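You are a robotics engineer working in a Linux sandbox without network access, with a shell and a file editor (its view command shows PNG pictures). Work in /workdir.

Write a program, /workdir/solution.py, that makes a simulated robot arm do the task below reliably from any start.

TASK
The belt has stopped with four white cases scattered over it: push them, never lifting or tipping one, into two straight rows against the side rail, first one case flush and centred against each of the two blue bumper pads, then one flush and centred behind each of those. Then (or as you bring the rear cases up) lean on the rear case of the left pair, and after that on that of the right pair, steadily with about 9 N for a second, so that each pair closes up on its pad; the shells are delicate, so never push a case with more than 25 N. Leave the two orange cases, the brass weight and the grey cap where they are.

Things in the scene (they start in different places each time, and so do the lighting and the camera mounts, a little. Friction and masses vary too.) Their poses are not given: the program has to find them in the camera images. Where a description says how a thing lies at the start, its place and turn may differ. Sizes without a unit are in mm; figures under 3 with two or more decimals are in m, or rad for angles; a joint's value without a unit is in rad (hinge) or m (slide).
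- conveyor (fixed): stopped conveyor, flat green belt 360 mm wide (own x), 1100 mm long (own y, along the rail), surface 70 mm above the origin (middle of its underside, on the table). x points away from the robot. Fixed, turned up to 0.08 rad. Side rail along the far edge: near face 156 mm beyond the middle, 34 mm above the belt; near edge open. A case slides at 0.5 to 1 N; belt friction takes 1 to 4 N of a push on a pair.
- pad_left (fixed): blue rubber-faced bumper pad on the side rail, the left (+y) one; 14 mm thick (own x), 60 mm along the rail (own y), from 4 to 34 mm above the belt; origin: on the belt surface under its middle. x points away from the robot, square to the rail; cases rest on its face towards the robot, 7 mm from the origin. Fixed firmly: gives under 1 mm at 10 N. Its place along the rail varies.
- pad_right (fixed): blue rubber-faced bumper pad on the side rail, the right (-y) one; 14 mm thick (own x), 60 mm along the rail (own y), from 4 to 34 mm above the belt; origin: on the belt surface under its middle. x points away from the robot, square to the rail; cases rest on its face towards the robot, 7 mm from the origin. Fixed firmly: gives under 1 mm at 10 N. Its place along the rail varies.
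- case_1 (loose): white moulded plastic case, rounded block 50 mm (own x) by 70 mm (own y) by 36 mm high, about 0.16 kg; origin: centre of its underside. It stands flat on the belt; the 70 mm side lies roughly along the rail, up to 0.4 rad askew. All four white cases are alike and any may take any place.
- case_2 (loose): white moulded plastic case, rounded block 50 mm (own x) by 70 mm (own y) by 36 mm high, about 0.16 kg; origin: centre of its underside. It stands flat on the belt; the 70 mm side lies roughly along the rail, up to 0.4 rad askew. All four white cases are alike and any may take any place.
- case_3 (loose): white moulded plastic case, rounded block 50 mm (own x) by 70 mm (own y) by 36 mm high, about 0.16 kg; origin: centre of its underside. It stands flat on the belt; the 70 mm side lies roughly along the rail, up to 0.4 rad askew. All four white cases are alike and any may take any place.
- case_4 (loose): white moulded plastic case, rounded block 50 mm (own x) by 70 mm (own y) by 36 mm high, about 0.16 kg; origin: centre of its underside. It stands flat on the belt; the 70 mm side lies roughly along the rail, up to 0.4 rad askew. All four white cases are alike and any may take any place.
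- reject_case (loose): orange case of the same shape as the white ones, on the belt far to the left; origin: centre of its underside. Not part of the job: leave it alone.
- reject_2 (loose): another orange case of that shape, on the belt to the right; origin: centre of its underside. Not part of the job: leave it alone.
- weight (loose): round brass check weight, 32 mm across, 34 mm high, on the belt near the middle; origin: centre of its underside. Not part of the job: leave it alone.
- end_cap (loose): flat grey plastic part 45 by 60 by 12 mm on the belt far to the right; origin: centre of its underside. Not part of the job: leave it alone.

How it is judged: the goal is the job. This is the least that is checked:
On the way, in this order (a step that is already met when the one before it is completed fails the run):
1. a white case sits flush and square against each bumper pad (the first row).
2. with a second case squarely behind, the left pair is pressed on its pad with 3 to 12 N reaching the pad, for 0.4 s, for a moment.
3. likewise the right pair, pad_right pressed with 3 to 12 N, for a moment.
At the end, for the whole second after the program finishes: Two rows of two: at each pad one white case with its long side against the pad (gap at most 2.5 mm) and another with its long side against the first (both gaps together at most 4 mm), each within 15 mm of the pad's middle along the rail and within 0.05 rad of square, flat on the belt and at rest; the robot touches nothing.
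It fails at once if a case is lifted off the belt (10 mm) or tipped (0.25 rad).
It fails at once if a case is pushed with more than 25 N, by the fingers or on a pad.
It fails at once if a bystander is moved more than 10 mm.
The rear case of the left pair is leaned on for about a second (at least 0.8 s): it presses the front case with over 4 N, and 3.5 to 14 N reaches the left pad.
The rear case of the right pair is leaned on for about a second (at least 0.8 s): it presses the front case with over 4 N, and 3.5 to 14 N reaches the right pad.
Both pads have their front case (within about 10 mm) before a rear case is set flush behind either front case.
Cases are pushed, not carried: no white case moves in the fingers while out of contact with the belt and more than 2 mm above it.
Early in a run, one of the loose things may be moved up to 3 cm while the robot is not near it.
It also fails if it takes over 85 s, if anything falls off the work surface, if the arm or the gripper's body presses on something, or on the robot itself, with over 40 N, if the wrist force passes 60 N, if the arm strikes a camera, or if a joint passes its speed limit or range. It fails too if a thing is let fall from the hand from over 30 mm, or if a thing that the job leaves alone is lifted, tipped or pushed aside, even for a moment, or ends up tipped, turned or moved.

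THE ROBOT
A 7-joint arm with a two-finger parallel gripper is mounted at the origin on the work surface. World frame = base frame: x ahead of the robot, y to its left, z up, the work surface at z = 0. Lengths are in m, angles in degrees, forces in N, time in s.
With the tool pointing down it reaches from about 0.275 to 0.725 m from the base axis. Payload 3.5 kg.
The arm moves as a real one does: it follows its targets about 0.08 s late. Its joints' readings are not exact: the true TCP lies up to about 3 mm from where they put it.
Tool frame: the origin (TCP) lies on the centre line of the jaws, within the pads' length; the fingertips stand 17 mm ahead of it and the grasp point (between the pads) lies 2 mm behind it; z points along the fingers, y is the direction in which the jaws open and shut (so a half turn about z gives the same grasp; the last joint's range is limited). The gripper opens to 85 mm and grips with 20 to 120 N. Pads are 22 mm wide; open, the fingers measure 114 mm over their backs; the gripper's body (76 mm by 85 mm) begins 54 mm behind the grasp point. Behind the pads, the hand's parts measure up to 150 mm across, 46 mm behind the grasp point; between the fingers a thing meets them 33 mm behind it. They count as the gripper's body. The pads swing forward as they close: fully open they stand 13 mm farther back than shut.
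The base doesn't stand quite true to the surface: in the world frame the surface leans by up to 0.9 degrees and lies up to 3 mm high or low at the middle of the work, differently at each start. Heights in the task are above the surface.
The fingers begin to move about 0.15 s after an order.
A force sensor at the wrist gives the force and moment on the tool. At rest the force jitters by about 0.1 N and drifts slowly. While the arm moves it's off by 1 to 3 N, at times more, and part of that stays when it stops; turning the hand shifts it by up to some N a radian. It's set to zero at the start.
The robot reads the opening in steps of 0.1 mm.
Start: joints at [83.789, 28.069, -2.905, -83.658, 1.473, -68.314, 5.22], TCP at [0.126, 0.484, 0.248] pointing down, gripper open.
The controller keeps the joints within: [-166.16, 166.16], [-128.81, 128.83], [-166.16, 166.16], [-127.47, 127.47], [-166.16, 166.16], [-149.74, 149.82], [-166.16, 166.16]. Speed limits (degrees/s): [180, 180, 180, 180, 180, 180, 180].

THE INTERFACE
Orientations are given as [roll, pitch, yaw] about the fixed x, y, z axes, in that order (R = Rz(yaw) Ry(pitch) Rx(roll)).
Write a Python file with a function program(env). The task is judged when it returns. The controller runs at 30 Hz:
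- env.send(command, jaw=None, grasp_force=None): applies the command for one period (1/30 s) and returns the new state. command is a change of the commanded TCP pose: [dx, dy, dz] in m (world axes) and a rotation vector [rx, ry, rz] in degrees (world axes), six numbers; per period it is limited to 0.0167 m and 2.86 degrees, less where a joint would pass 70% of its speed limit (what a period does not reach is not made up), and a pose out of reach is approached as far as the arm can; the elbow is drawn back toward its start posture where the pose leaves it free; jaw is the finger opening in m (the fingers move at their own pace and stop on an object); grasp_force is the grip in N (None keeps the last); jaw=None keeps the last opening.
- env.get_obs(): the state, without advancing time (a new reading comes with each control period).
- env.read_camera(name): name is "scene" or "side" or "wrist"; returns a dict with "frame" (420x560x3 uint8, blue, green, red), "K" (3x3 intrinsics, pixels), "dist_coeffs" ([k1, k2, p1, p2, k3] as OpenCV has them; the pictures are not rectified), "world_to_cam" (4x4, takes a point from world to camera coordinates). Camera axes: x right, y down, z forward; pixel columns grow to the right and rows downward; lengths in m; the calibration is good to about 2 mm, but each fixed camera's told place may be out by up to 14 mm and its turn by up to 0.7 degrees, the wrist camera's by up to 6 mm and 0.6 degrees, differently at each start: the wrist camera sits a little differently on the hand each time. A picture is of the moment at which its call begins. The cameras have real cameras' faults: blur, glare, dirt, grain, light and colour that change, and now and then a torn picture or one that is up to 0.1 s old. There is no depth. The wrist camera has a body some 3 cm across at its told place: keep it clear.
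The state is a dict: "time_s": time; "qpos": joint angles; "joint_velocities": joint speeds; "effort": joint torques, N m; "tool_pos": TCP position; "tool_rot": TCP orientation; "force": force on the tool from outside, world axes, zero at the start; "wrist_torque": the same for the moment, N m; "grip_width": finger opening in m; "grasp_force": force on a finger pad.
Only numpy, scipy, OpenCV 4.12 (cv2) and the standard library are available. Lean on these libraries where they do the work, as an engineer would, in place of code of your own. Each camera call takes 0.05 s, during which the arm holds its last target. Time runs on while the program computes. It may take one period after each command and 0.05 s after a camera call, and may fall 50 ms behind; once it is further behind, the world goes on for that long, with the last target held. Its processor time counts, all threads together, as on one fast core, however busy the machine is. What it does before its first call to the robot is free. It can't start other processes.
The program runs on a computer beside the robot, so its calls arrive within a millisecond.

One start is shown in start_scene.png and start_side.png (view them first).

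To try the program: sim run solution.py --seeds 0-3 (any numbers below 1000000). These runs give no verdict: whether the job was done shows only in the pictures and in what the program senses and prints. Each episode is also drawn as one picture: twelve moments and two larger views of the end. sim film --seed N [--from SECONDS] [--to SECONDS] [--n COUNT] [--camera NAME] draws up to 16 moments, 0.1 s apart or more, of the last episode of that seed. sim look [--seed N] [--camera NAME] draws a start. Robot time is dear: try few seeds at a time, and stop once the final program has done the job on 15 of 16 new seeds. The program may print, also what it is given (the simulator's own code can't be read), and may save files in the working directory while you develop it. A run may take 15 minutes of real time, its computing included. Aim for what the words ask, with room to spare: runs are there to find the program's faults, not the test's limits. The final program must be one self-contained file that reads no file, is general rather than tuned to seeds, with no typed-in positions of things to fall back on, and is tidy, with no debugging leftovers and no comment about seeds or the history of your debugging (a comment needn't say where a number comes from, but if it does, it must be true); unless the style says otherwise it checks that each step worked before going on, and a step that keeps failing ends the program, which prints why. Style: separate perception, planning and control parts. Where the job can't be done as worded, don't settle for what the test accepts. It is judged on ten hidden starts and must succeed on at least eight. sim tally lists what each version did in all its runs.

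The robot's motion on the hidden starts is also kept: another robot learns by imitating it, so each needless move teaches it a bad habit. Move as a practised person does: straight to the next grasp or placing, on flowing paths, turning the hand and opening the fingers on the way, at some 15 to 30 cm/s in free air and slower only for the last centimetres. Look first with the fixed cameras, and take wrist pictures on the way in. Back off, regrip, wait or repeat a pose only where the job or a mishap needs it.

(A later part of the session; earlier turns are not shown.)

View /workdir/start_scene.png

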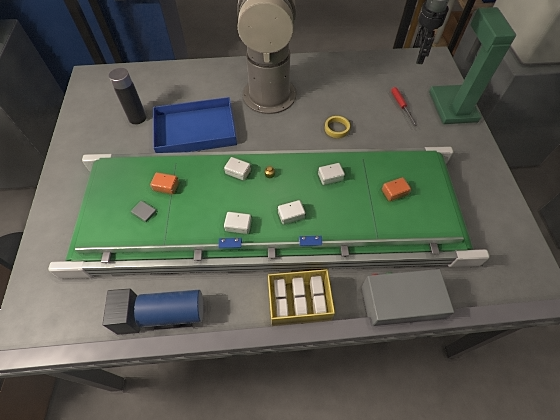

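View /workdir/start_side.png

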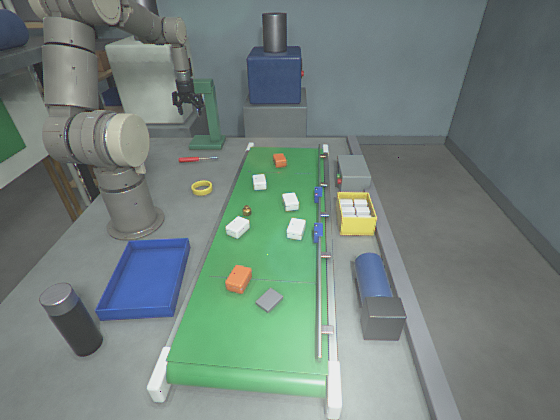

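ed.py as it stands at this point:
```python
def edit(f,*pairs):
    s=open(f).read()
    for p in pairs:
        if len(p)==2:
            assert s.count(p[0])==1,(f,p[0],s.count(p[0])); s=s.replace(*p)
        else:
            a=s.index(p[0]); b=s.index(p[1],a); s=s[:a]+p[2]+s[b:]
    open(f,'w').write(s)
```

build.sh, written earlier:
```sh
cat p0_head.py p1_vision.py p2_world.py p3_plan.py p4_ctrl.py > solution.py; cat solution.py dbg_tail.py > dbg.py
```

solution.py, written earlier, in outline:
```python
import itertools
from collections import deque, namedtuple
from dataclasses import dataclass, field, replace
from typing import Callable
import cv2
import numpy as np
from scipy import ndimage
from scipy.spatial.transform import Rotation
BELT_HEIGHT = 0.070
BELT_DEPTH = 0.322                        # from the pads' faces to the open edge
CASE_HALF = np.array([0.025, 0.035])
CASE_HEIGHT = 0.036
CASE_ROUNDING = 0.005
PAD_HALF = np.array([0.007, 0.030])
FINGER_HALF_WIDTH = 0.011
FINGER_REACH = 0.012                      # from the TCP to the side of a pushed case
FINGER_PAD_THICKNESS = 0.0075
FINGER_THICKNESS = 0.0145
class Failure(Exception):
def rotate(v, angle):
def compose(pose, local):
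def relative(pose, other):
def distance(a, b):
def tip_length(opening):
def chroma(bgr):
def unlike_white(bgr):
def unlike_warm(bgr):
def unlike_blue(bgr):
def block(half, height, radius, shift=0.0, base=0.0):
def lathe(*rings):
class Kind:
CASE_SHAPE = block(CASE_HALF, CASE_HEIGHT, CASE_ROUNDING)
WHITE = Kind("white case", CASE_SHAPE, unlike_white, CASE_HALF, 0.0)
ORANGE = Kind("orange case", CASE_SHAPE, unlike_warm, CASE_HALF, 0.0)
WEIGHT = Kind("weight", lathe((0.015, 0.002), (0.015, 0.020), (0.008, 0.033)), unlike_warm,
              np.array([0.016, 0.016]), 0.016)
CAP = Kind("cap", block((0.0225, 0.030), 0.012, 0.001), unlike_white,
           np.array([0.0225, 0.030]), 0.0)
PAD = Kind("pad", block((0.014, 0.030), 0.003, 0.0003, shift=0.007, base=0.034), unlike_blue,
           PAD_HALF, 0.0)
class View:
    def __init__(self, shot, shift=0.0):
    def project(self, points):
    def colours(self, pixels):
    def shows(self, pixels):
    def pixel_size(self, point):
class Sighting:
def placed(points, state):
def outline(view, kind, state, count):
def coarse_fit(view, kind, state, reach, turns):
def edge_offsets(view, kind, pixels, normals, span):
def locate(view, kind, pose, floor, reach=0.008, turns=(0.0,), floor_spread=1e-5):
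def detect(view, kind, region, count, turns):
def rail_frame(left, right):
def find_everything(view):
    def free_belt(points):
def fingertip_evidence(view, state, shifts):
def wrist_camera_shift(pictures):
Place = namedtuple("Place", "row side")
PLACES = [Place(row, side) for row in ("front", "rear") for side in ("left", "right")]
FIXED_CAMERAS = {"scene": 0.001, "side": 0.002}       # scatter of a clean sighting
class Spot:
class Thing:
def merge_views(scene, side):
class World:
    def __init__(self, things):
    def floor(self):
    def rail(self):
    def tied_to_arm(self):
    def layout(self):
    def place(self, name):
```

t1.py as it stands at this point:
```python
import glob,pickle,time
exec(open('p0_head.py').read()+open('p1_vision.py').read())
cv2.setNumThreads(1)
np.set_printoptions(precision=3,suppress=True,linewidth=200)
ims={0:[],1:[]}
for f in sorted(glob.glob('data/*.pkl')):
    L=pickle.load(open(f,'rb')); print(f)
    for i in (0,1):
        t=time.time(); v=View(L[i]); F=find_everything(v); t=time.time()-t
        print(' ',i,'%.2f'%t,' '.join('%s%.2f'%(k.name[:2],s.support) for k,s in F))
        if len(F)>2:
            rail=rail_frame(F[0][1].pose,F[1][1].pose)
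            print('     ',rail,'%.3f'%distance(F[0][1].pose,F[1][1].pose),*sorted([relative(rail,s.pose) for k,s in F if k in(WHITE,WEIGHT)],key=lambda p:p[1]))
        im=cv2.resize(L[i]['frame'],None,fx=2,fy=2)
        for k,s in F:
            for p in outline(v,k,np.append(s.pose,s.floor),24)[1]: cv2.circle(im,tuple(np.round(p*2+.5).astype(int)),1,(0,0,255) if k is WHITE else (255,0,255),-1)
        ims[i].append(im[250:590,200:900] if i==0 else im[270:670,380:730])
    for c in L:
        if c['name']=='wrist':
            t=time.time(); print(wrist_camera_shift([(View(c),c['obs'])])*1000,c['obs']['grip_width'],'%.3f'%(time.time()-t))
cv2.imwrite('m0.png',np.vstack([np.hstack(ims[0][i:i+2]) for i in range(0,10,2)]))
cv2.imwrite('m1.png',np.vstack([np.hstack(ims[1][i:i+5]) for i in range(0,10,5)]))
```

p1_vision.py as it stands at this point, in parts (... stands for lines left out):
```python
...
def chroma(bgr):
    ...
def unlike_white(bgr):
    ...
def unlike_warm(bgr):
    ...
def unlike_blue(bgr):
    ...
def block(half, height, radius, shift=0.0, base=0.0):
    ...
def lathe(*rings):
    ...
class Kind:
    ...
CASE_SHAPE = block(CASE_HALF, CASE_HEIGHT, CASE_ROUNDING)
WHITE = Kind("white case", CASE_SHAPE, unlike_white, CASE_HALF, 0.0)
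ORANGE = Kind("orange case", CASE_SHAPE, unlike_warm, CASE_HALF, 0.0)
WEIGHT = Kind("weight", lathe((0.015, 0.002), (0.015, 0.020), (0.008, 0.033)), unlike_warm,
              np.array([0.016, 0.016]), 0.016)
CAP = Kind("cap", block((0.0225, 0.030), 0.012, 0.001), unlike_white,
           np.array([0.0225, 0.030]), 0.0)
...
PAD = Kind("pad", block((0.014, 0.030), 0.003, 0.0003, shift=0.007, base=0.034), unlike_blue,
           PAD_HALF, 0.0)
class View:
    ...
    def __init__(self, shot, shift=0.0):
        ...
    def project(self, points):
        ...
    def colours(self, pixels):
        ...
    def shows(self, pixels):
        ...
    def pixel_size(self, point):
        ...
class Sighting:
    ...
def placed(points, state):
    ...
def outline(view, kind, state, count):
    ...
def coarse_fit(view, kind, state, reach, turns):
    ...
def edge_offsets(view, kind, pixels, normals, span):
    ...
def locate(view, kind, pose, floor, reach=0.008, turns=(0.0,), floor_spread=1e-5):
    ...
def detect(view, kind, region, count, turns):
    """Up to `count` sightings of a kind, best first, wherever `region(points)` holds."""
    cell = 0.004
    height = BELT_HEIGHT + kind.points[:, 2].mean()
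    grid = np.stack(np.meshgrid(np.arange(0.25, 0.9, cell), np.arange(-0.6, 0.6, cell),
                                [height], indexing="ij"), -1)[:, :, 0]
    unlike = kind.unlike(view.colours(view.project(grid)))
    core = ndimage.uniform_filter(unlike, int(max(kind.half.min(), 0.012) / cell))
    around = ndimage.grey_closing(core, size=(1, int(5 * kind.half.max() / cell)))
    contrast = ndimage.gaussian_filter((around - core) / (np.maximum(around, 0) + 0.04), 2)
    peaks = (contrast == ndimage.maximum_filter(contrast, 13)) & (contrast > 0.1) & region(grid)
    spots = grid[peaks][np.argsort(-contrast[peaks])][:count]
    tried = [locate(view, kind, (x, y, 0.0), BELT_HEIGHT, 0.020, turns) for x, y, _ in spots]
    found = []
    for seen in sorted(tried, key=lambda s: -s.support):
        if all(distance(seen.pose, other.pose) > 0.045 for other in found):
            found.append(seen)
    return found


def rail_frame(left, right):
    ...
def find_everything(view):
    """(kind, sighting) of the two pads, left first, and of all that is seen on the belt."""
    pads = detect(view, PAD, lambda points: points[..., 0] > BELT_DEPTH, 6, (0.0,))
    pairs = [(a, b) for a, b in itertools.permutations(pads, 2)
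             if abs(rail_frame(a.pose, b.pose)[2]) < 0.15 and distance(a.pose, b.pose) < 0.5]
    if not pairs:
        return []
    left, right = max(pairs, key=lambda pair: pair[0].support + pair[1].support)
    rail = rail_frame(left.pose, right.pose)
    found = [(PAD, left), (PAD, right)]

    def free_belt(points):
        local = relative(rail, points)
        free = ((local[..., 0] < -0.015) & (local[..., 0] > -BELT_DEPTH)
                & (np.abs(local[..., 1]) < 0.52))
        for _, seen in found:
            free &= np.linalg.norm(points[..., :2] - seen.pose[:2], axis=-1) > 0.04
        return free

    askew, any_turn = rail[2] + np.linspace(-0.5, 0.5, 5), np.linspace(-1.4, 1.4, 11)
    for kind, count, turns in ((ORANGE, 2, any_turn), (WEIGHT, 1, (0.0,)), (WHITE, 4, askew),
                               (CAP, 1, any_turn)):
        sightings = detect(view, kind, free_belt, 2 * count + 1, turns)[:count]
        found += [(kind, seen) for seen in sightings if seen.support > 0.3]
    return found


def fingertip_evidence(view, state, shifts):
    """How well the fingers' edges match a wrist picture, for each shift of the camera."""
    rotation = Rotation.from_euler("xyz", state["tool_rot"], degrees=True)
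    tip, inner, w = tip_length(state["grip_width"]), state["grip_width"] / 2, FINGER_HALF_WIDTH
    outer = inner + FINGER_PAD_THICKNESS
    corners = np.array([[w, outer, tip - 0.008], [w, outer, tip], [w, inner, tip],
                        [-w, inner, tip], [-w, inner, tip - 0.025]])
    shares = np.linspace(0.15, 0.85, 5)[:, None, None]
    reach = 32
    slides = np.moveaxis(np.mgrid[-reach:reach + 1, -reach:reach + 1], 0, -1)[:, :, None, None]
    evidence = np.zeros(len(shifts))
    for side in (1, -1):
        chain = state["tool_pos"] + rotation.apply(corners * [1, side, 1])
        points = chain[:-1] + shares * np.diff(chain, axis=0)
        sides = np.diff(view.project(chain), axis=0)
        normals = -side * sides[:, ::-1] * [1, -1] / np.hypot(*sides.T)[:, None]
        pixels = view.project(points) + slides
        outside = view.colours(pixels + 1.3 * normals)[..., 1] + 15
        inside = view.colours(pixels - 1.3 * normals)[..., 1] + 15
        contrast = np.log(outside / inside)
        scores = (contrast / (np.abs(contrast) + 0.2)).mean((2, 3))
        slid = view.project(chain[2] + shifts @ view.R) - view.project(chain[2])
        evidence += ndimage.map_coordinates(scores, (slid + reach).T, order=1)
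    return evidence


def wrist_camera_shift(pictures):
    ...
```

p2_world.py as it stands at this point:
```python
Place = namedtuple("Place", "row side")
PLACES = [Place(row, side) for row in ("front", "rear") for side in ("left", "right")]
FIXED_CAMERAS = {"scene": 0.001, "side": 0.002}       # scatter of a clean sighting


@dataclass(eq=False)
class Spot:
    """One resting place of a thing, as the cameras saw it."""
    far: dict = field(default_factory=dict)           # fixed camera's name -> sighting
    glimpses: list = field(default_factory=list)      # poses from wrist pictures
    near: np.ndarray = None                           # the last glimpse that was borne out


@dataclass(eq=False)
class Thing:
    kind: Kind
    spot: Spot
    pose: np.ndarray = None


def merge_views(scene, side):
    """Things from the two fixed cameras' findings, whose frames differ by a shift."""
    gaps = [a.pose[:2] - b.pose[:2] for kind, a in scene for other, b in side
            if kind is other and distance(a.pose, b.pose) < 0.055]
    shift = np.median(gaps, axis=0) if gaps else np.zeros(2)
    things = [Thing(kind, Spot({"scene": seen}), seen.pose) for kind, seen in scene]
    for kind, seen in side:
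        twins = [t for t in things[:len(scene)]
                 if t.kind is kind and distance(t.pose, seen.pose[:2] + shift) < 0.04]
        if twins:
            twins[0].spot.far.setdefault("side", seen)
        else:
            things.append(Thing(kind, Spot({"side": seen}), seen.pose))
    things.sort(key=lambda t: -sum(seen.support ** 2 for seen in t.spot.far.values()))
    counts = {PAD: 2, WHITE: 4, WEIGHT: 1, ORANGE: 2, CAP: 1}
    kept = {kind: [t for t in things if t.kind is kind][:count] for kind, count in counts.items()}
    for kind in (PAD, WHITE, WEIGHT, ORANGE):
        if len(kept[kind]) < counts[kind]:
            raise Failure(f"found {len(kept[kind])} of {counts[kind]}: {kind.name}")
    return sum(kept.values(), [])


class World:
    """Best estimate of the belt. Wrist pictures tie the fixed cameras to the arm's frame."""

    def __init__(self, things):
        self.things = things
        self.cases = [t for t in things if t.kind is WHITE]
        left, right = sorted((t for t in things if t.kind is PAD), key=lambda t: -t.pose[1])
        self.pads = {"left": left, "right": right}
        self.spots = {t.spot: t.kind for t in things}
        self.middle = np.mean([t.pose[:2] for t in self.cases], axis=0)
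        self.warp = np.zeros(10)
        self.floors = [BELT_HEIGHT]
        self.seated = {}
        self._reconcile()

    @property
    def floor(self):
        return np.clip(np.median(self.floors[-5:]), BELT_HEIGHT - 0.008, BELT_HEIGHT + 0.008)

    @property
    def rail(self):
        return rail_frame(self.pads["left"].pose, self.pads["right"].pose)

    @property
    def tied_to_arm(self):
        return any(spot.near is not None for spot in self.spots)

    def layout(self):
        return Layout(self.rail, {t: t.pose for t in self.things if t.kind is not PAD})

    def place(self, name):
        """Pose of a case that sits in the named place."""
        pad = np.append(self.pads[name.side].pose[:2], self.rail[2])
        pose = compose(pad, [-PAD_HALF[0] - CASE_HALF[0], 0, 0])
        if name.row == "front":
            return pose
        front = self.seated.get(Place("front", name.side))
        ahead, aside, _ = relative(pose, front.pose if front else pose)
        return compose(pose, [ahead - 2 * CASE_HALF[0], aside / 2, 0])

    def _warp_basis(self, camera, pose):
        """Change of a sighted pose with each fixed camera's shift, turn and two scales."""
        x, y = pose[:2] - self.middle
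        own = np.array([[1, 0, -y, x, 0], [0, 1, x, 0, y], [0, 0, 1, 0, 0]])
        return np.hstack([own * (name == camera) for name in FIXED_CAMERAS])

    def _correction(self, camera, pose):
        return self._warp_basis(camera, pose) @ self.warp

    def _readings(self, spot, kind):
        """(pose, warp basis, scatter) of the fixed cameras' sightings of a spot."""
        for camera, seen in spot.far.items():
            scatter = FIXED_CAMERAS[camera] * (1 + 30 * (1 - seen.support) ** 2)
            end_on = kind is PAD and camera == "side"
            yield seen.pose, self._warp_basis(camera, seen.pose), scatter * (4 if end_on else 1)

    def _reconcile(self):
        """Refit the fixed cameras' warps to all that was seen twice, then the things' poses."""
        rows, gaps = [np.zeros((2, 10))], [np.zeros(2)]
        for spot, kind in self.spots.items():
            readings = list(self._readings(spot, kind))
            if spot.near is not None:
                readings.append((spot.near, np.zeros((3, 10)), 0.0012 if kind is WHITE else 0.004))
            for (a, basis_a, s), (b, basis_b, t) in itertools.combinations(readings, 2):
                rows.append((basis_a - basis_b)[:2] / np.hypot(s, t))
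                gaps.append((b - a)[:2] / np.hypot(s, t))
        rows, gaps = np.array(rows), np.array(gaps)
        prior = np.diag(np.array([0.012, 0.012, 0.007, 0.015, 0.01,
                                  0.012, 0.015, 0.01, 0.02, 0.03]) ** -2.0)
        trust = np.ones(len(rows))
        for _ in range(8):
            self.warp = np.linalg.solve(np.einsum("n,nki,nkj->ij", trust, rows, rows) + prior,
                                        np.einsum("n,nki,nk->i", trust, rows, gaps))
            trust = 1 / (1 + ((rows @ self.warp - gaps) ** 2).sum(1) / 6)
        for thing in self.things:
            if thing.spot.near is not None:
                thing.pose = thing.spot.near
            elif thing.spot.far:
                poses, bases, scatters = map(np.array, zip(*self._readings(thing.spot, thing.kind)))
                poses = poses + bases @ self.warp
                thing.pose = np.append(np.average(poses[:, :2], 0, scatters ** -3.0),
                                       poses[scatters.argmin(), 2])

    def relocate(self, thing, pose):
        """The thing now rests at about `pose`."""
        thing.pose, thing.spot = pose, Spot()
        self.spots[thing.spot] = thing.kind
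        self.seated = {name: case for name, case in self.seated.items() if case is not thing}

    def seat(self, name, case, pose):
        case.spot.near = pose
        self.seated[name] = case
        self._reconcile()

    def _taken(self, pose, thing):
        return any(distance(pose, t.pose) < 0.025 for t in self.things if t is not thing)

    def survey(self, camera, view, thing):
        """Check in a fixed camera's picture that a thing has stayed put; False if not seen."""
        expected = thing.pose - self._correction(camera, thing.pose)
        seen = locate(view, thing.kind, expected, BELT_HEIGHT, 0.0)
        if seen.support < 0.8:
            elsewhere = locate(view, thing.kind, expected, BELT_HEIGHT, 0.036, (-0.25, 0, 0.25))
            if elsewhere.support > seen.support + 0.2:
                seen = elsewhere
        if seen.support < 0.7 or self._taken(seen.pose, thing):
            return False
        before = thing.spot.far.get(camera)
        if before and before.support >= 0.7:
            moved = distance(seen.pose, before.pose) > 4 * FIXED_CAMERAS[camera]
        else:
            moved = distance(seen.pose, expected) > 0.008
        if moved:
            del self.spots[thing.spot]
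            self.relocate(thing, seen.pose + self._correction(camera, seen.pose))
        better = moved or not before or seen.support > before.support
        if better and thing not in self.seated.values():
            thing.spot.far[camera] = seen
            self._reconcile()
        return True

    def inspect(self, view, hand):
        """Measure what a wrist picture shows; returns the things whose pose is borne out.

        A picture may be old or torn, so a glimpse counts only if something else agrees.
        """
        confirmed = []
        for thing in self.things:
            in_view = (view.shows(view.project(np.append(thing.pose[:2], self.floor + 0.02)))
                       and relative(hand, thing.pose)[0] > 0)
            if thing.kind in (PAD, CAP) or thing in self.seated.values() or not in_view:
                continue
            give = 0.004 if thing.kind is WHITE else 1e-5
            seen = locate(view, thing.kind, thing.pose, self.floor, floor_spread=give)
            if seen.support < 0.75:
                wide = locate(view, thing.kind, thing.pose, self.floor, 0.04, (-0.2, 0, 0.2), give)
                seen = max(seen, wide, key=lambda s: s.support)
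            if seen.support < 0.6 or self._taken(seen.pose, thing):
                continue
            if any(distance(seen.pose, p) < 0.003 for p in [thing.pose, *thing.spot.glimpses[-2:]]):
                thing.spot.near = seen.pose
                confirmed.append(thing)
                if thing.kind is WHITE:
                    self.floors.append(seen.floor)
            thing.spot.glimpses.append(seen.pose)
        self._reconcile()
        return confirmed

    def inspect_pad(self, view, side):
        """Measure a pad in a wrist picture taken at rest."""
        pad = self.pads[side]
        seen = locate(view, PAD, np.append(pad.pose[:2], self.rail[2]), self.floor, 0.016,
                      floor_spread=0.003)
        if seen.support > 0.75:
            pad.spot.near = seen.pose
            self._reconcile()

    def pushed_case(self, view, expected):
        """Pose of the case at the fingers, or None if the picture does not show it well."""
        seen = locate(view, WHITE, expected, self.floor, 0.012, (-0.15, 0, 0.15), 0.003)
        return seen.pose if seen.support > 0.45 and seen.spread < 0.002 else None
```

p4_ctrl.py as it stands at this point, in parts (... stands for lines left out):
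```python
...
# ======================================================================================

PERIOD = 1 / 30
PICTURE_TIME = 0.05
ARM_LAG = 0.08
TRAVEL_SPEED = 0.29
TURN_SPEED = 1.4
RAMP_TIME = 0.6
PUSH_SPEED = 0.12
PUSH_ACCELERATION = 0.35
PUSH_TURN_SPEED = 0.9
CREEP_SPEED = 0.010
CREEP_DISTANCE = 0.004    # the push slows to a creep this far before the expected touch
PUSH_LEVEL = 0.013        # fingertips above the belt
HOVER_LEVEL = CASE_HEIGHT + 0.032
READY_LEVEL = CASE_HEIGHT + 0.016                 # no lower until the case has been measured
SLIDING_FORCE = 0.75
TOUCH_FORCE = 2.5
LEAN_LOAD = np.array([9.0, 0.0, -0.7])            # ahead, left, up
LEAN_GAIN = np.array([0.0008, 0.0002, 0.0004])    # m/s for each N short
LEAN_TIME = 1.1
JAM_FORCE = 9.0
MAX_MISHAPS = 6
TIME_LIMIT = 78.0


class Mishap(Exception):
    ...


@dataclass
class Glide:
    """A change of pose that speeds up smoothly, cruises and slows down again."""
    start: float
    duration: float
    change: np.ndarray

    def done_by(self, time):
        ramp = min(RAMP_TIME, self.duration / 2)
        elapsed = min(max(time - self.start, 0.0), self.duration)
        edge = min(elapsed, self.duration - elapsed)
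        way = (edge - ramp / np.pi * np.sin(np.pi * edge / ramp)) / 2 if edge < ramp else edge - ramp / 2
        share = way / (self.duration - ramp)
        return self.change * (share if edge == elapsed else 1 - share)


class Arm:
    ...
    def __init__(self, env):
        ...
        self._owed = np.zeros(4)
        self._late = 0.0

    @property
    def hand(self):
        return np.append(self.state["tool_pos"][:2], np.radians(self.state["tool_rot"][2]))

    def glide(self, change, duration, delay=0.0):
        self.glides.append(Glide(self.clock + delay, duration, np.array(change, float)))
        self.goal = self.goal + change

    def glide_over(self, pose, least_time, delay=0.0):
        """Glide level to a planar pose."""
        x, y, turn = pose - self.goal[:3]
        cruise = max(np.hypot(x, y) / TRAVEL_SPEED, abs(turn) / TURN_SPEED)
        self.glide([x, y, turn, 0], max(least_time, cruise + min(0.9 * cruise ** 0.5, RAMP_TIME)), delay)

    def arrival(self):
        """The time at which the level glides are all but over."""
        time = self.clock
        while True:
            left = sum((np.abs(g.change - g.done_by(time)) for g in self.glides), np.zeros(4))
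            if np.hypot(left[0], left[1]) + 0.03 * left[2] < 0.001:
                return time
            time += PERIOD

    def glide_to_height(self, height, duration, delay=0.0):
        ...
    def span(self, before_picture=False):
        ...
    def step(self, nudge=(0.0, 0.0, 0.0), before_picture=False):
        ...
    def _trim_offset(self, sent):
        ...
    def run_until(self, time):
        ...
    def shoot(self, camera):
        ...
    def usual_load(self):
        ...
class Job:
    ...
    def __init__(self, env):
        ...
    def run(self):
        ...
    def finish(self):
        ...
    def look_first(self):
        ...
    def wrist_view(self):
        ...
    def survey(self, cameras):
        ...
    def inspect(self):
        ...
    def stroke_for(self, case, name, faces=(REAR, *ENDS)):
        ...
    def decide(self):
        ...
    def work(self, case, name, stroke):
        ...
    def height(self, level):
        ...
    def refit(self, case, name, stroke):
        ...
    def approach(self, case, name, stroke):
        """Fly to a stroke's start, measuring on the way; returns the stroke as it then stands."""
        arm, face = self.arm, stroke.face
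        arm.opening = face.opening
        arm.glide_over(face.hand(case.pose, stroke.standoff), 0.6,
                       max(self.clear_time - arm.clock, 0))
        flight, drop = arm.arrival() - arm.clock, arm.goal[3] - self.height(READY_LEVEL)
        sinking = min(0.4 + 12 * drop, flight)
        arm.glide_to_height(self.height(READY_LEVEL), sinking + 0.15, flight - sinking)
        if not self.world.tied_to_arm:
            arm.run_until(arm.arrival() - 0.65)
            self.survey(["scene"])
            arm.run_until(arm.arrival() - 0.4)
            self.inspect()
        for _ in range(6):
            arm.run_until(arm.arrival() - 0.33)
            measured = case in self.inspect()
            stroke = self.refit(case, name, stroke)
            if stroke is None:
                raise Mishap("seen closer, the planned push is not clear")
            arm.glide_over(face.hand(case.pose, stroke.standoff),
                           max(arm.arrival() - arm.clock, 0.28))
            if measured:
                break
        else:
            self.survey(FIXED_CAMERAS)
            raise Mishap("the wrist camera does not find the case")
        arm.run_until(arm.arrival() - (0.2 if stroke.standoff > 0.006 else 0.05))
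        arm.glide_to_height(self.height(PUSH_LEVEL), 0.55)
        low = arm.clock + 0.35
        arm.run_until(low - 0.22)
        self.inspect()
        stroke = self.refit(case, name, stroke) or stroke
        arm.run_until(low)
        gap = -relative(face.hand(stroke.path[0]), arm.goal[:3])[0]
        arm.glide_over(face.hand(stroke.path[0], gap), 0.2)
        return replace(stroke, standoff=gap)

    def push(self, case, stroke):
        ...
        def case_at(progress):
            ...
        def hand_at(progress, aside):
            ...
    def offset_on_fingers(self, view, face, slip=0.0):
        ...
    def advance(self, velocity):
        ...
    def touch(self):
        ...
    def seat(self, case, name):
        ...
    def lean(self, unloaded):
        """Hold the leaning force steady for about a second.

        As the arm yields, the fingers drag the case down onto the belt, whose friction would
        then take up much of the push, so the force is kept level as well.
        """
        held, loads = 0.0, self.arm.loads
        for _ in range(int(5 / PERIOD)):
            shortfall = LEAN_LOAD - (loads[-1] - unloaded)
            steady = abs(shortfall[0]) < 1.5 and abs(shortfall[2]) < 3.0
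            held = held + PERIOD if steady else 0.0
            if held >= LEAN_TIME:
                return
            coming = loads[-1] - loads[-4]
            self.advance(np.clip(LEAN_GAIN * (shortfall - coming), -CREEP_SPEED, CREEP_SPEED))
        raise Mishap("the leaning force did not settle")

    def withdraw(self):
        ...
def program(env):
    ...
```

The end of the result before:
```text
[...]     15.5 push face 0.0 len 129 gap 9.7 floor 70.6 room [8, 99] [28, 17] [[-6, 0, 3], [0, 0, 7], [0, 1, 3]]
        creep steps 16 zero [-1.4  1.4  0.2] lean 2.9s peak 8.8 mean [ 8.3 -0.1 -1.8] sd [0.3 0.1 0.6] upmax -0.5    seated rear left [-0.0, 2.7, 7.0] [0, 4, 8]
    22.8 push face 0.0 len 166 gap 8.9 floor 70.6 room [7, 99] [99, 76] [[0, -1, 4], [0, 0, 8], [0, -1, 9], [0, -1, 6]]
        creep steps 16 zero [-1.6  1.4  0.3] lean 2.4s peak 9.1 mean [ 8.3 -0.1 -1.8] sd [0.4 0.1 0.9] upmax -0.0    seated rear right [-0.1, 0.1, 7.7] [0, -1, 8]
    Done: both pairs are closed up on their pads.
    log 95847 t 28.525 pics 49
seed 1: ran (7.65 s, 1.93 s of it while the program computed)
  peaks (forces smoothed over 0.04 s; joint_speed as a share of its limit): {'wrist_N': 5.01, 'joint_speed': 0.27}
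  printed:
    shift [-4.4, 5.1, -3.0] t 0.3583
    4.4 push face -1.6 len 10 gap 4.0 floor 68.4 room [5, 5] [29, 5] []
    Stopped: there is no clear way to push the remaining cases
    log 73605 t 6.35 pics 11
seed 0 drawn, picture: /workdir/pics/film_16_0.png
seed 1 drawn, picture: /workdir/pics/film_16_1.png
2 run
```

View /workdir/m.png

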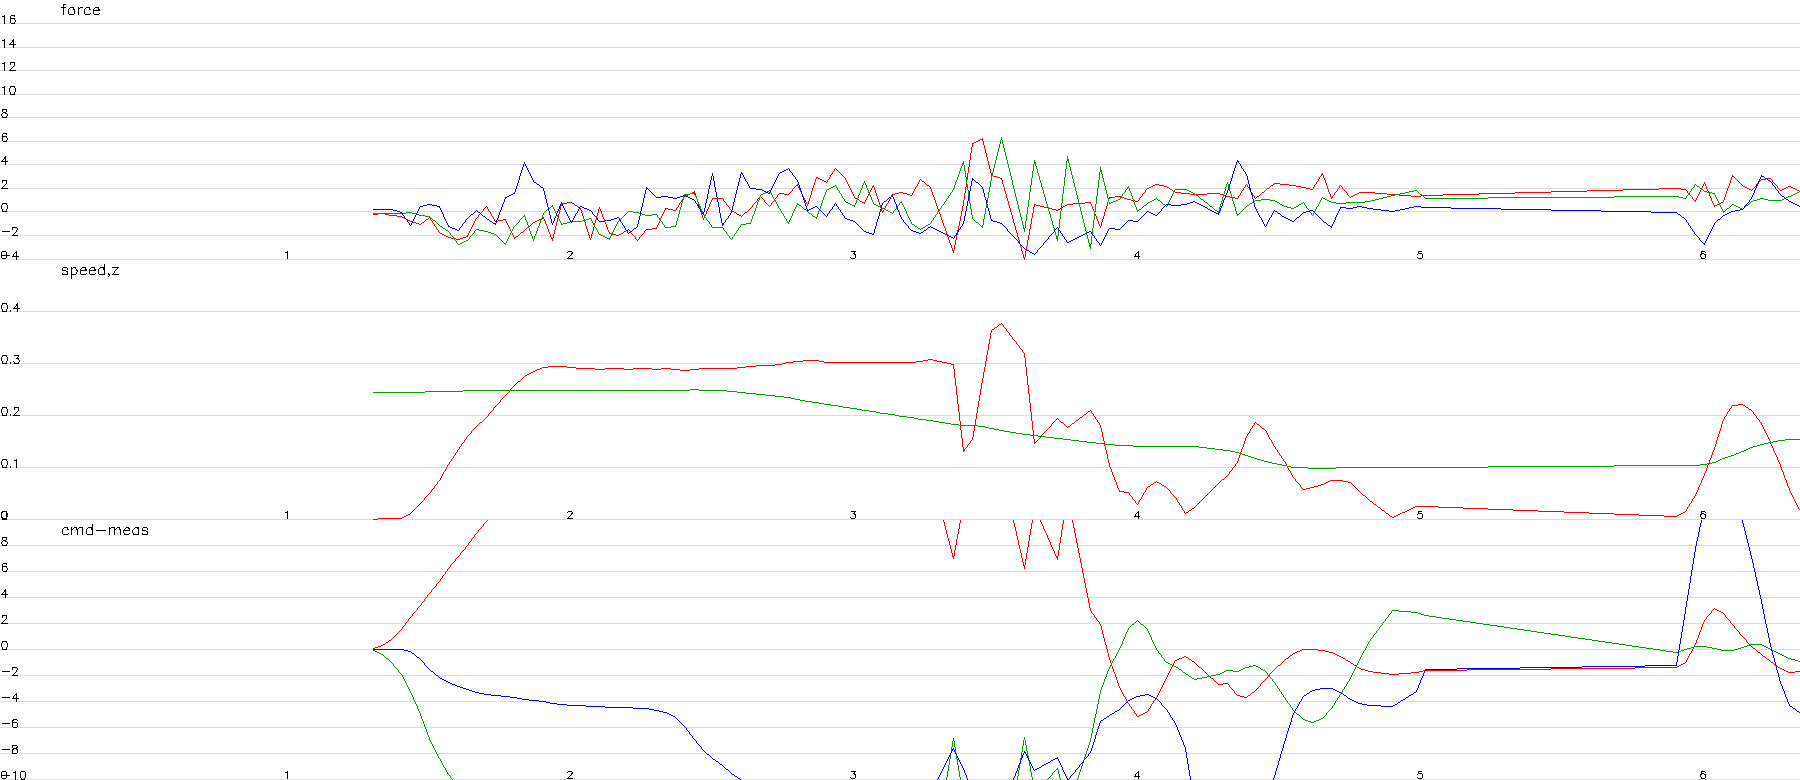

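```bash
cd /workdir; cat > t6.py <<'E'
import pickle,sys
from solution import *
np.set_printoptions(precision=3,suppress=True)
D=pickle.load(open(f'runs/{sys.argv[1]}.pkl','rb'))
w=World(merge_views(*[find_everything(View(c)) for c in D['shots'][:2]]))
for t in w.things: print(t.kind.name,relative(w.rail,t.pose),{k:(round(s.support,2).item(),s.pose) for k,s in t.spot.far.items()})
for c in w.cases:
    ar=w.layout().around(c)
    print(relative(w.rail,c.pose),[ar.entry(f,c.pose,TIGHT) for f in (REAR,*ENDS)],[(s:=next_stroke(c.pose,w.place(n),ar)) and round(s.face.turn,1) for n in PLACES])
    ar=Surroundings(w.rail,[o for o in ar.obstacles if o[0] is not WHITE]); print('    alone',[(s:=next_stroke(c.pose,w.place(n),ar)) and round(s.face.turn,1) for n in PLACES])
E
python3 t6.py 73605; python3 an.py 95847
```

View /workdir/m.png

```text
pad [ 0.007 -0.102 -0.005] {'scene': (0.95, array([ 0.708, -0.063,  0.071])), 'side': (0.91, array([ 0.699, -0.08 , -0.003]))}
pad [0.007 0.102 0.009] {'scene': (0.84, array([0.693, 0.14 , 0.085])), 'side': (0.89, array([ 0.686,  0.122, -0.021]))}
white case [-0.078 -0.132 -0.282] {'scene': (1.0, array([ 0.626, -0.1  , -0.206])), 'side': (1.0, array([ 0.618, -0.114, -0.215]))}
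white case [-0.18  -0.069  0.001] {'scene': (0.62, array([ 0.519, -0.046,  0.133])), 'side': (1.0, array([ 0.513, -0.057,  0.069]))}
white case [-0.103  0.055 -0.057] {'scene': (0.62, array([ 0.587,  0.087, -0.012])), 'side': (1.0, array([0.581, 0.072, 0.011]))}
white case [-0.117  0.342  0.27 ] {'side': (0.91, array([0.549, 0.358, 0.338]))}
weight [-0.196  0.019 -0.033] {'scene': (1.0, array([0.496, 0.041, 0.044])), 'side': (0.86, array([0.494, 0.035, 0.062]))}
orange case [-0.241 -0.353  0.116] {'scene': (0.98, array([ 0.479, -0.333,  0.192])), 'side': (0.89, array([ 0.472, -0.343,  0.219]))}
orange case [-0.117  0.344  0.274] {'scene': (0.57, array([0.551, 0.375, 0.391])), 'side': (1.0, array([0.548, 0.36 , 0.342]))}
cap [-0.064 -0.405 -0.032] {'scene': (0.96, array([ 0.661, -0.371,  0.044])), 'side': (0.98, array([ 0.651, -0.386,  0.059]))}
[-0.078 -0.132 -0.282] [np.float64(0.01), np.float64(0.01), np.float64(0.01)] [None, 1.6, None, 1.6]
    alone [None, 1.6, None, 1.6]
[-0.18  -0.069  0.001] [np.float64(0.01), np.float64(0.01), np.float64(0.005)] [None, None, None, None]
    alone [0.0, 0.0, None, 0.0]
[-0.103  0.055 -0.057] [np.float64(0.01), np.float64(0.01), np.float64(0.01)] [1.6, None, 1.6, None]
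    alone [1.6, -1.6, 1.6, -1.6]
[-0.117  0.342  0.27 ] [np.float64(0.01), np.float64(0.01), np.float64(0.01)] [None, None, None, None]
    alone [None, None, None, None]
```

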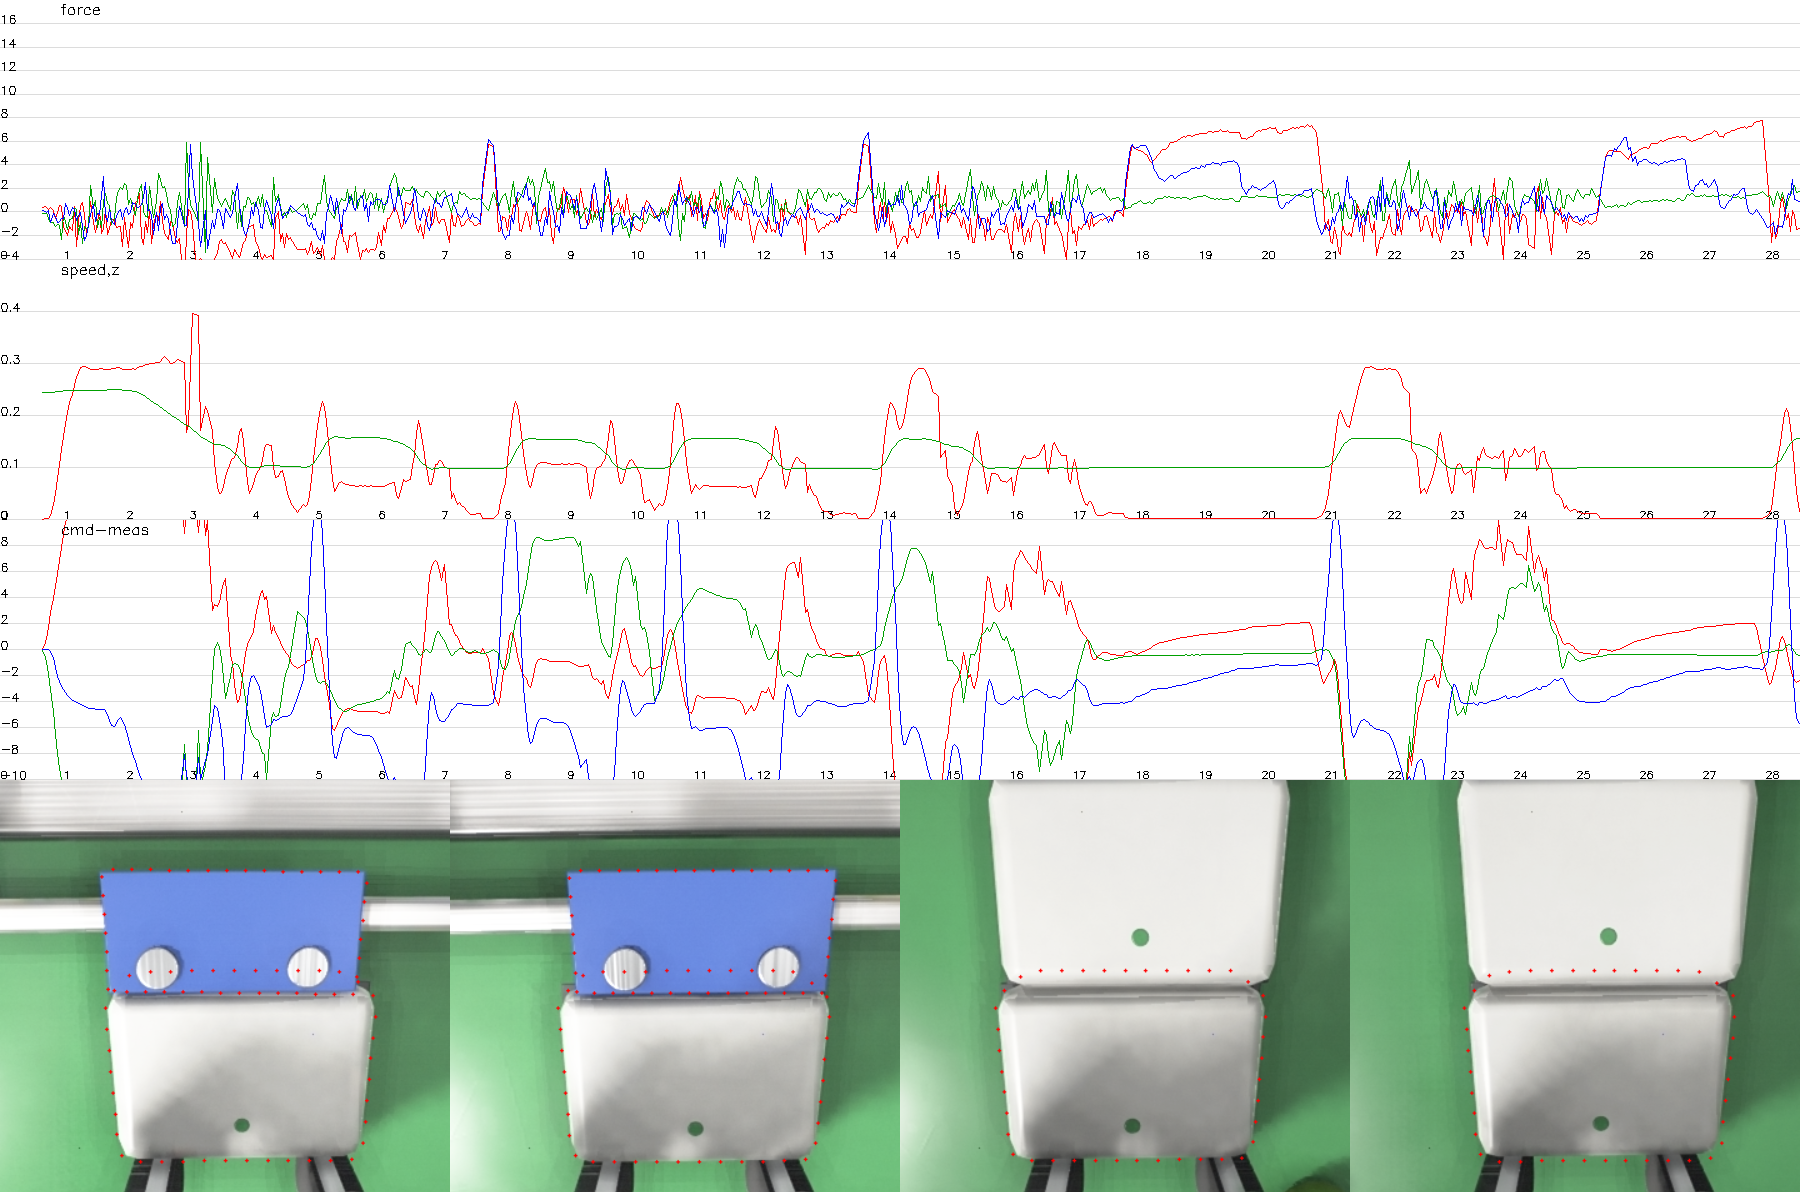

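```bash
cd /workdir; for s in $(seq 34 69); do f=$(sim look --seed $s --camera scene | cut -d' ' -f2); mv $f looks/scene_$s.png; done; for s in $(seq 10 69); do f=$(sim look --seed $s --camera side | cut -d' ' -f2); mv $f looks/side_$s.png; done
python3 - <<'E'
from ed import edit
edit('p1_vision.py',
("        if all(distance(seen.pose, other.pose) > 0.045 for other in found):","        apart = all(distance(seen.pose, other.pose) > 0.045 for other in found)\n        if seen.support > 0.3 and region(seen.pose) and apart:"),
('''    for kind, count, turns in ((ORANGE''','''def fingertip_ev''','''    found += [(ORANGE, seen) for seen in detect(view, ORANGE, free_belt, 4, any_turn)[:2]]
    found += [(WEIGHT, seen) for seen in detect(view, WEIGHT, free_belt, 3, (0.0,))[:1]]
    return (found + [(WHITE, seen) for seen in detect(view, WHITE, free_belt, 9, askew)]
            + [(CAP, seen) for seen in detect(view, CAP, free_belt, 6, any_turn)[:1]])


'''),
('of all that is seen on the belt."""','of likely things on the belt."""'))
edit('p2_world.py',
('Spot({"side": seen}), seen.pose))','Spot({"side": seen}), seen.pose + [*shift, 0]))'),
("    things.sort(","class World",'''    kept = []
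    for thing in sorted(things, key=credibility, reverse=True):
        wanted = sum(t.kind is thing.kind for t in kept) < COUNTS[thing.kind]
        if wanted and all(distance(thing.pose, t.pose) > 0.03 for t in kept):
            kept.append(thing)
    for kind in (PAD, WHITE, WEIGHT, ORANGE):
        count = sum(t.kind is kind for t in kept)
        if count < COUNTS[kind]:
            raise Failure(f"the fixed cameras show {count} of {COUNTS[kind]}: {kind.name}")
    return kept


'''),
("def merge_views",'''def credibility(thing):
    """Glare can bleach a coloured thing but not colour a white one, so colour counts more."""
    evidence = sum(seen.support ** 2 for seen in thing.spot.far.values())
    return evidence * (1 if thing.kind in (WHITE, CAP) else 3)


def merge_views'''),
("FIXED_CAMERAS = {","COUNTS = {PAD: 2, WHITE: 4, WEIGHT: 1, ORANGE: 2, CAP: 1}\nFIXED_CAMERAS = {"))
edit('p4_ctrl.py',
("    change: np.ndarray\n","    change: np.ndarray\n    ramp: float\n"),
("min(RAMP_TIME, self.duration / 2)","min(self.ramp, self.duration / 2)"),
("RAMP_TIME = 0.6","RAMP_TIME = 0.4"),
("        way = (edge - ramp / np.pi * np.sin(np.pi * edge / ramp)) / 2 if edge < ramp else edge - ramp / 2\n","        ramping = min(edge, ramp)\n        way = edge - (ramping + ramp / np.pi * np.sin(np.pi * ramping / ramp)) / 2\n"),
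("def glide(self, change, duration, delay=0.0):","def glide(self, change, duration, delay=0.0, ramp=RAMP_TIME):"),
("np.array(change, float)))","np.array(change, float), ramp))"),
("        cruise = max(","    def arrival",'''        travel = np.hypot(x, y) / TRAVEL_SPEED
        cruise = max(travel, abs(turn) / TURN_SPEED)
        ramp = max(RAMP_TIME, 0.7 * travel ** 0.5)
        duration = max(least_time, cruise + min(cruise ** 0.5, ramp))
        self.glide([x, y, turn, 0], duration, delay, ramp)

'''),
("arm.arrival() - 0.65","arm.arrival() - 0.6"),
("[0.0008, 0.0002, 0.0004]","[0.0012, 0.0002, 0.0005]"),
("        held, loads = 0.0, self.arm.loads\n","        held, loads = 0.0, self.arm.loads\n        self.arm.glide([*rotate([LEAN_GIVE, 0.0], self.arm.goal[2]), 0, 1.5 * LEAN_GIVE], 0.35)\n"),
("LEAN_TIME","LEAN_TIME","LEAN_GIVE = 0.0008        # about the least that the arm yields to the leaning force\n"))
E
sh build.sh; cat > t7.py <<'E'
import glob,pickle,sys
from solution import *
from multiprocessing import Pool
cv2.setNumThreads(1)
Ls=[pickle.load(open(f,'rb')) for f in glob.glob('data/*.pkl')]
cams=[]
for i in (0,1):
    Ts=[np.linalg.inv(L[i]['world_to_cam']) for L in Ls]; T=np.mean(Ts,0); T[:3,:3]=Rotation.from_matrix([t[:3,:3] for t in Ts]).mean().as_matrix()
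    cams.append(dict(Ls[0][i],world_to_cam=np.linalg.inv(T)))
def one(s):
    r='%d'%s
    for c in cams:
        F=find_everything(View(dict(c,frame=cv2.imread(f"looks/{c['name']}_{s}.png"))))
        r+=' || '+' '.join(k.name[:2]+':'+','.join('%d'%(x.support*100) for kk,x in F if kk is k) for k in COUNTS).ljust(66)
    return r
print('\n'.join(Pool(4).map(one,range(10,70))))
E
OMP_NUM_THREADS=1 python3 t7.py; python3 t6.py 73605
```

```text
10 || pa:91,100 wh:100,96,83,80,39 we:100 or:96,92 ca:100                || pa:76,96 wh:98,96,80,78,37 we:82 or:100,37 ca:100                 
11 || pa:98,92 wh:100,98,94,91,39 we:100 or:94,89 ca:100                 || pa:87,91 wh:100,100,100,100,37 we:100 or:100,96 ca:100            
12 || pa:92,100 wh:100,100,100,85,39 we:100 or:100,94 ca:100             || pa:85,87 wh:100,100,100,100,35 we:85 or:100,100 ca:100            
13 || pa:98,100 wh:100,100,100,98,30 we:100 or:94,92 ca:98               || pa:71,73 wh:100,98,76,55,53,39 we:100 or:92,89 ca:100             
14 || pa:100,100 wh:100,100,100,100,41 we:100 or:100,100 ca:100          || pa:87,94 wh:100,100,100,100,39 we:100 or:100,100 ca:100           
15 || pa:100,100 wh:100,100,100,98,39 we:100 or:100,89 ca:100            || pa:89,83 wh:100,100,100,87,37 we:82 or:100,100 ca:100             
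16 || pa:98,100 wh:96,96,91,91,39 we:98 or:80,80 ca:98                   || pa:82,85 wh:100,100,100,100,53 we:100 or:100,100 ca:100           
17 || pa:92,98 wh:100,100,96,96,39 we:91 or:100,82 ca:100                || pa:78,82 wh:83,78,76,55,48 we:67 or:92,46 ca:100                  
18 || pa:96,92 wh:82,64,55,39 we:83 or:100,67 ca:100                     || pa:76,80 wh:100,98,96,64,57,39 we:98 or:100,94 ca:98              
19 || pa:100,98 wh:100,100,100,94,39,33 we:89 or:98,92 ca:100            || pa:78,89 wh:100,100,100,89,35 we:98 or:100,100 ca:100             
20 || pa:100,94 wh:100,100,98,94,37 we:100 or:98,87 ca:98                || pa:92,91 wh:100,100,100,100,39 we:100 or:100,98 ca:100            
21 || pa: wh: we: or: ca:                                                || pa:87,100 wh:91,91,89,78,35 we:64 or:100,98 ca:100                
22 || pa:100,100 wh:100,100,100,91,33 we:100 or:100,100 ca:98            || pa:85,98 wh:100,100,100,100,30 we:92 or:100,96 ca:100             
23 || pa:100,100 wh:100,100,100,100,41 we:100 or:100,100 ca:100          || pa:91,98 wh:100,100,100,100,35 we:96 or:100,100 ca:100            
24 || pa:100,100 wh:100,100,100,100,42 we:100 or:100,100 ca:100          || pa:69,37 wh:96,73,66,60,37 we:80 or:100,91 ca:100                 
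25 || pa:100,100 wh:100,100,100,94,37 we:100 or:100,87 ca:100            || pa:87,91 wh:100,100,100,100,46 we:100 or:100,96 ca:100            
26 || pa:92,92 wh:71,67,58,57,41 we:85 or:94,91 ca:100                   || pa:89,92 wh:100,100,100,98,41 we:94 or:100,100 ca:100             
27 || pa:98,89 wh:100,100,100,98,42 we:100 or:100,100 ca:100             || pa:100,100 wh:100,100,100,100,39 we:92 or:100,100 ca:100          
28 || pa:100,100 wh:100,100,100,100 we:100 or:100,100 ca:92              || pa:89,91 wh:100,100,100,100,37 we:100 or:100,94 ca:100            
29 || pa:100,94 wh:100,100,100,100,41 we:92 or:100,58 ca:96              || pa:83,67 wh:100,100,85,78,44,32 we:66 or:100,71 ca:91             
30 || pa:98,96 wh:100,100,100,69,41 we:100 or:100,92 ca:100              || pa:91,87 wh:100,100,100,100,39 we:94 or:100,98 ca:100             
31 || pa:94,91 wh:100,98,80,50,35 we:89 or:98,96 ca:96                   || pa:76,80 wh:100,100,96,92,37 we:92 or:100,44 ca:100               
32 || pa:98,100 wh:100,100,100,37 we:98 or:96,96 ca:98                   || pa:75,82 wh:91,57,55,48,39 we:71 or:89,85 ca:100                  
33 || pa:94,100 wh:100,96,82,67,32 we:100 or:100,94 ca:96                || pa:91,98 wh:92,89,76,69,48 we:57 or:100,53 ca:100                 
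34 || pa:100,100 wh:100,100,100,100 we:100 or:100,96 ca:98               || pa:91,91 wh:100,100,100,100,44 we:98 or:100,100 ca:100            
35 || pa:94,91 wh:96,60,53,39 we:67 or:100,89 ca:100                     || pa:91,94 wh:100,100,98,94,35 we:100 or:100,100 ca:100             
36 || pa:100,100 wh:100,100,100,100,41 we:100 or:100,100 ca:100          || pa:94,100 wh:100,100,100,96,39 we:100 or:100,98 ca:100            
37 || pa:92,94 wh:100,100,100,98,39 we:89 or:94,89 ca:100                || pa:76,80 wh:87,71,53,44,37,35,32 we:55 or:94,75 ca:100            
38 || pa:96,98 wh:100,100,100,85,42 we:100 or:100,87 ca:100              || pa:85,98 wh:100,100,100,96,42 we:96 or:100,100 ca:100             
39 || pa:100,98 wh:100,100,100,100,37 we:100 or:100,98 ca:100            || pa:85,100 wh:100,100,100,100,35,32 we:96 or:100,96 ca:100         
40 || pa:92,100 wh:100,100,96,94,39 we:91 or:100,71 ca:100               || pa:78,75 wh:100,76,75,48,32 we:87 or:96,75 ca:100                 
41 || pa:100,100 wh:100,100,100,69,42 we:100 or:100,100 ca:100           || pa:91,100 wh:100,100,98,92,37 we:100 or:100,100 ca:100            
42 || pa:100,100 wh:100,100,100,100,41 we:100 or:100,100 ca:100          || pa:100,87 wh:100,98,96,80,35 we:80 or:100,87 ca:96                
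43 || pa:80,98 wh:100,92,60,48,39 we:98 or:94,50 ca:100                  || pa:82,96 wh:100,98,96,85,39 we:87 or:100,98 ca:100                
44 || pa:94,91 wh:100,100,100,57,39 we:100 or:100,89 ca:100              || pa:66,64 wh:100,94,73,67,35 we:67 or:100,100 ca:100               
45 || pa:91,98 wh:96,91,35,32 we:85 or:83,80 ca:100                      || pa:91,96 wh:100,100,100,85,35 we:89 or:100,100 ca:98              
46 || pa:94,100 wh:100,100,94,58,32 we:98 or:96,92 ca:98                 || pa:80,92 wh:100,100,100,87,35 we:100 or:100,96 ca:100             
47 || pa:98,98 wh:100,100,100,100,41 we:100 or:100,92 ca:100             || pa:89,100 wh:100,100,100,89,42 we:94 or:92,85 ca:100              
48 || pa:100,100 wh:100,100,100,98,39 we:100 or:100,83 ca:96             || pa:44,37 wh:100,98,98,89,37,35 we:89 or:96,87 ca:100              
49 || pa:100,98 wh:100,100,100,92,42 we:98 or:100,91 ca:100              || pa:89,100 wh:100,100,100,100,42 we:92 or:100,100 ca:94            
50 || pa:92,96 wh:100,100,82,69,41 we:98 or:96,89 ca:100                 || pa:80,94 wh:100,100,96,87,42 we:80 or:100,98 ca:100               
51 || pa:98,51 wh:100,82,82,62,42 we:80 or:92,58 ca:100                  || pa:85,92 wh:100,100,94,83,35 we:80 or:100,66 ca:98                
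52 || pa:100,100 wh:100,100,100,67,39 we:100 or:100,92 ca:100            || pa:89,92 wh:100,100,100,96,39 we:100 or:100,100 ca:100            
53 || pa:100,100 wh:100,100,100,100,42 we:100 or:98,91 ca:100            || pa:87,71 wh:100,100,100,100,48 we:89 or:100,100 ca:100            
54 || pa:96,96 wh:100,94,85,58,42 we:87 or:100,91 ca:100                 || pa:91,96 wh:100,100,98,89,44 we:94 or:100,96 ca:100               
55 || pa:85,94 wh:100,100,82,64,42 we:100 or:92,80 ca:100                || pa:96,87 wh:98,96,91,83,57,37 we:89 or:100,96 ca:98               
56 || pa: wh: we: or: ca:                                                || pa:92,92 wh:100,100,98,96,35 we:91 or:98,96 ca:94                 
57 || pa:94,98 wh:100,100,92,44,42 we:98 or:94,46 ca:98                  || pa:92,80 wh:100,100,100,94,46 we:94 or:100,91 ca:98               
58 || pa:89,87 wh:96,75,71,60,39 we:91 or:100,98 ca:98                   || pa:92,92 wh:100,100,92,85,44,37 we:85 or:100,58 ca:96             
59 || pa:100,100 wh:100,100,100,100,42 we:100 or:100,98 ca:100           || pa:89,92 wh:100,100,100,98,39 we:89 or:100,100 ca:100             
60 || pa:100,100 wh:100,100,98,98,37 we:96 or:96,94 ca:92                || pa:82,89 wh:100,100,100,100,37 we:100 or:100,98 ca:100            
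61 || pa:91,96 wh:100,100,100,100,41 we:100 or:100,100 ca:100            || pa:87,96 wh:100,100,94,80,41,37 we:100 or:100,100 ca:100          
62 || pa:100,91 wh:100,98,94,78,35 we:80 or:94,85 ca:94                  || pa:89,96 wh:100,100,100,96,48 we:100 or:100,96 ca:100             
63 || pa:100,100 wh:100,100,100,100,42 we:100 or:100,98 ca:100           || pa:82,83 wh:100,92,92,89 we:85 or:98,98 ca:98                     
64 || pa:98,100 wh:100,78,73,66,39 we:98 or:100,48 ca:98                 || pa:91,96 wh:100,100,91,85,39 we:100 or:100,96 ca:100              
65 || pa:100,100 wh:100,100,100,89,39 we:100 or:100,92 ca:100            || pa:80,92 wh:100,100,100,100,50 we:100 or:100,100 ca:100           
66 || pa:92,89 wh:80,78,67,48,41 we:80 or:89,80 ca:100                   || pa:92,92 wh:100,100,100,98,55 we:100 or:100,100 ca:100            
67 || pa:96,98 wh:100,100,98,71,39 we:100 or:91,62 ca:100                || pa:91,92 wh:100,87,76,76,55 we:71 or:100,82 ca:100                
68 || pa:100,94 wh:100,100,100,98,39 we:96 or:100,87 ca:98               || pa:87,91 wh:100,100,100,94,48 we:94 or:100,98 ca:100              
69 || pa:100,100 wh:100,100,100,76,41 we:100 or:100,96 ca:100            || pa:87,89 wh:100,100,100,100,42,30 we:100 or:100,100 ca:100        
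orange case [-0.241 -0.353  0.116] {'scene': (0.98, array([ 0.479, -0.333,  0.192])), 'side': (0.89, array([ 0.472, -0.343,  0.219]))}
weight [-0.196  0.019 -0.033] {'scene': (1.0, array([0.496, 0.041, 0.044])), 'side': (0.86, array([0.494, 0.035, 0.062]))}
pad [ 0.007 -0.102 -0.005] {'scene': (0.95, array([ 0.708, -0.063,  0.071])), 'side': (0.91, array([ 0.699, -0.08 , -0.003]))}
pad [0.007 0.102 0.009] {'scene': (0.84, array([0.693, 0.14 , 0.085])), 'side': (0.89, array([ 0.686,  0.122, -0.021]))}
orange case [-0.117  0.344  0.274] {'scene': (0.57, array([0.551, 0.375, 0.391])), 'side': (1.0, array([0.548, 0.36 , 0.342]))}
white case [-0.078 -0.132 -0.282] {'scene': (1.0, array([ 0.626, -0.1  , -0.206])), 'side': (1.0, array([ 0.618, -0.114, -0.215]))}
cap [-0.064 -0.405 -0.032] {'scene': (0.96, array([ 0.661, -0.371,  0.044])), 'side': (0.98, array([ 0.651, -0.386,  0.059]))}
white case [-0.18  -0.069  0.001] {'scene': (0.62, array([ 0.519, -0.046,  0.133])), 'side': (1.0, array([ 0.513, -0.057,  0.069]))}
white case [-0.103  0.055 -0.057] {'scene': (0.62, array([ 0.587,  0.087, -0.012])), 'side': (1.0, array([0.581, 0.072, 0.011]))}
white case [-0.221  0.094  0.419] {'scene': (0.46, array([0.466, 0.114, 0.496])), 'side': (0.88, array([0.462, 0.103, 0.486]))}
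[-0.078 -0.132 -0.282] [np.float64(0.01), np.float64(0.01), np.float64(0.01)] [None, 1.6, None, 1.6]
    alone [None, 1.6, None, 1.6]
[-0.18  -0.069  0.001] [np.float64(0.01), np.float64(0.01), np.float64(0.005)] [None, None, None, None]
    alone [0.0, 0.0, None, 0.0]
[-0.103  0.055 -0.057] [np.float64(0.01), np.float64(0.01), np.float64(0.01)] [1.6, None, 1.6, None]
    alone [1.6, -1.6, 1.6, -1.6]
[-0.221  0.094  0.419] [np.float64(0.01), None, np.float64(0.01)] [None, None, None, None]
    alone [0.0, None, 0.0, None]
```

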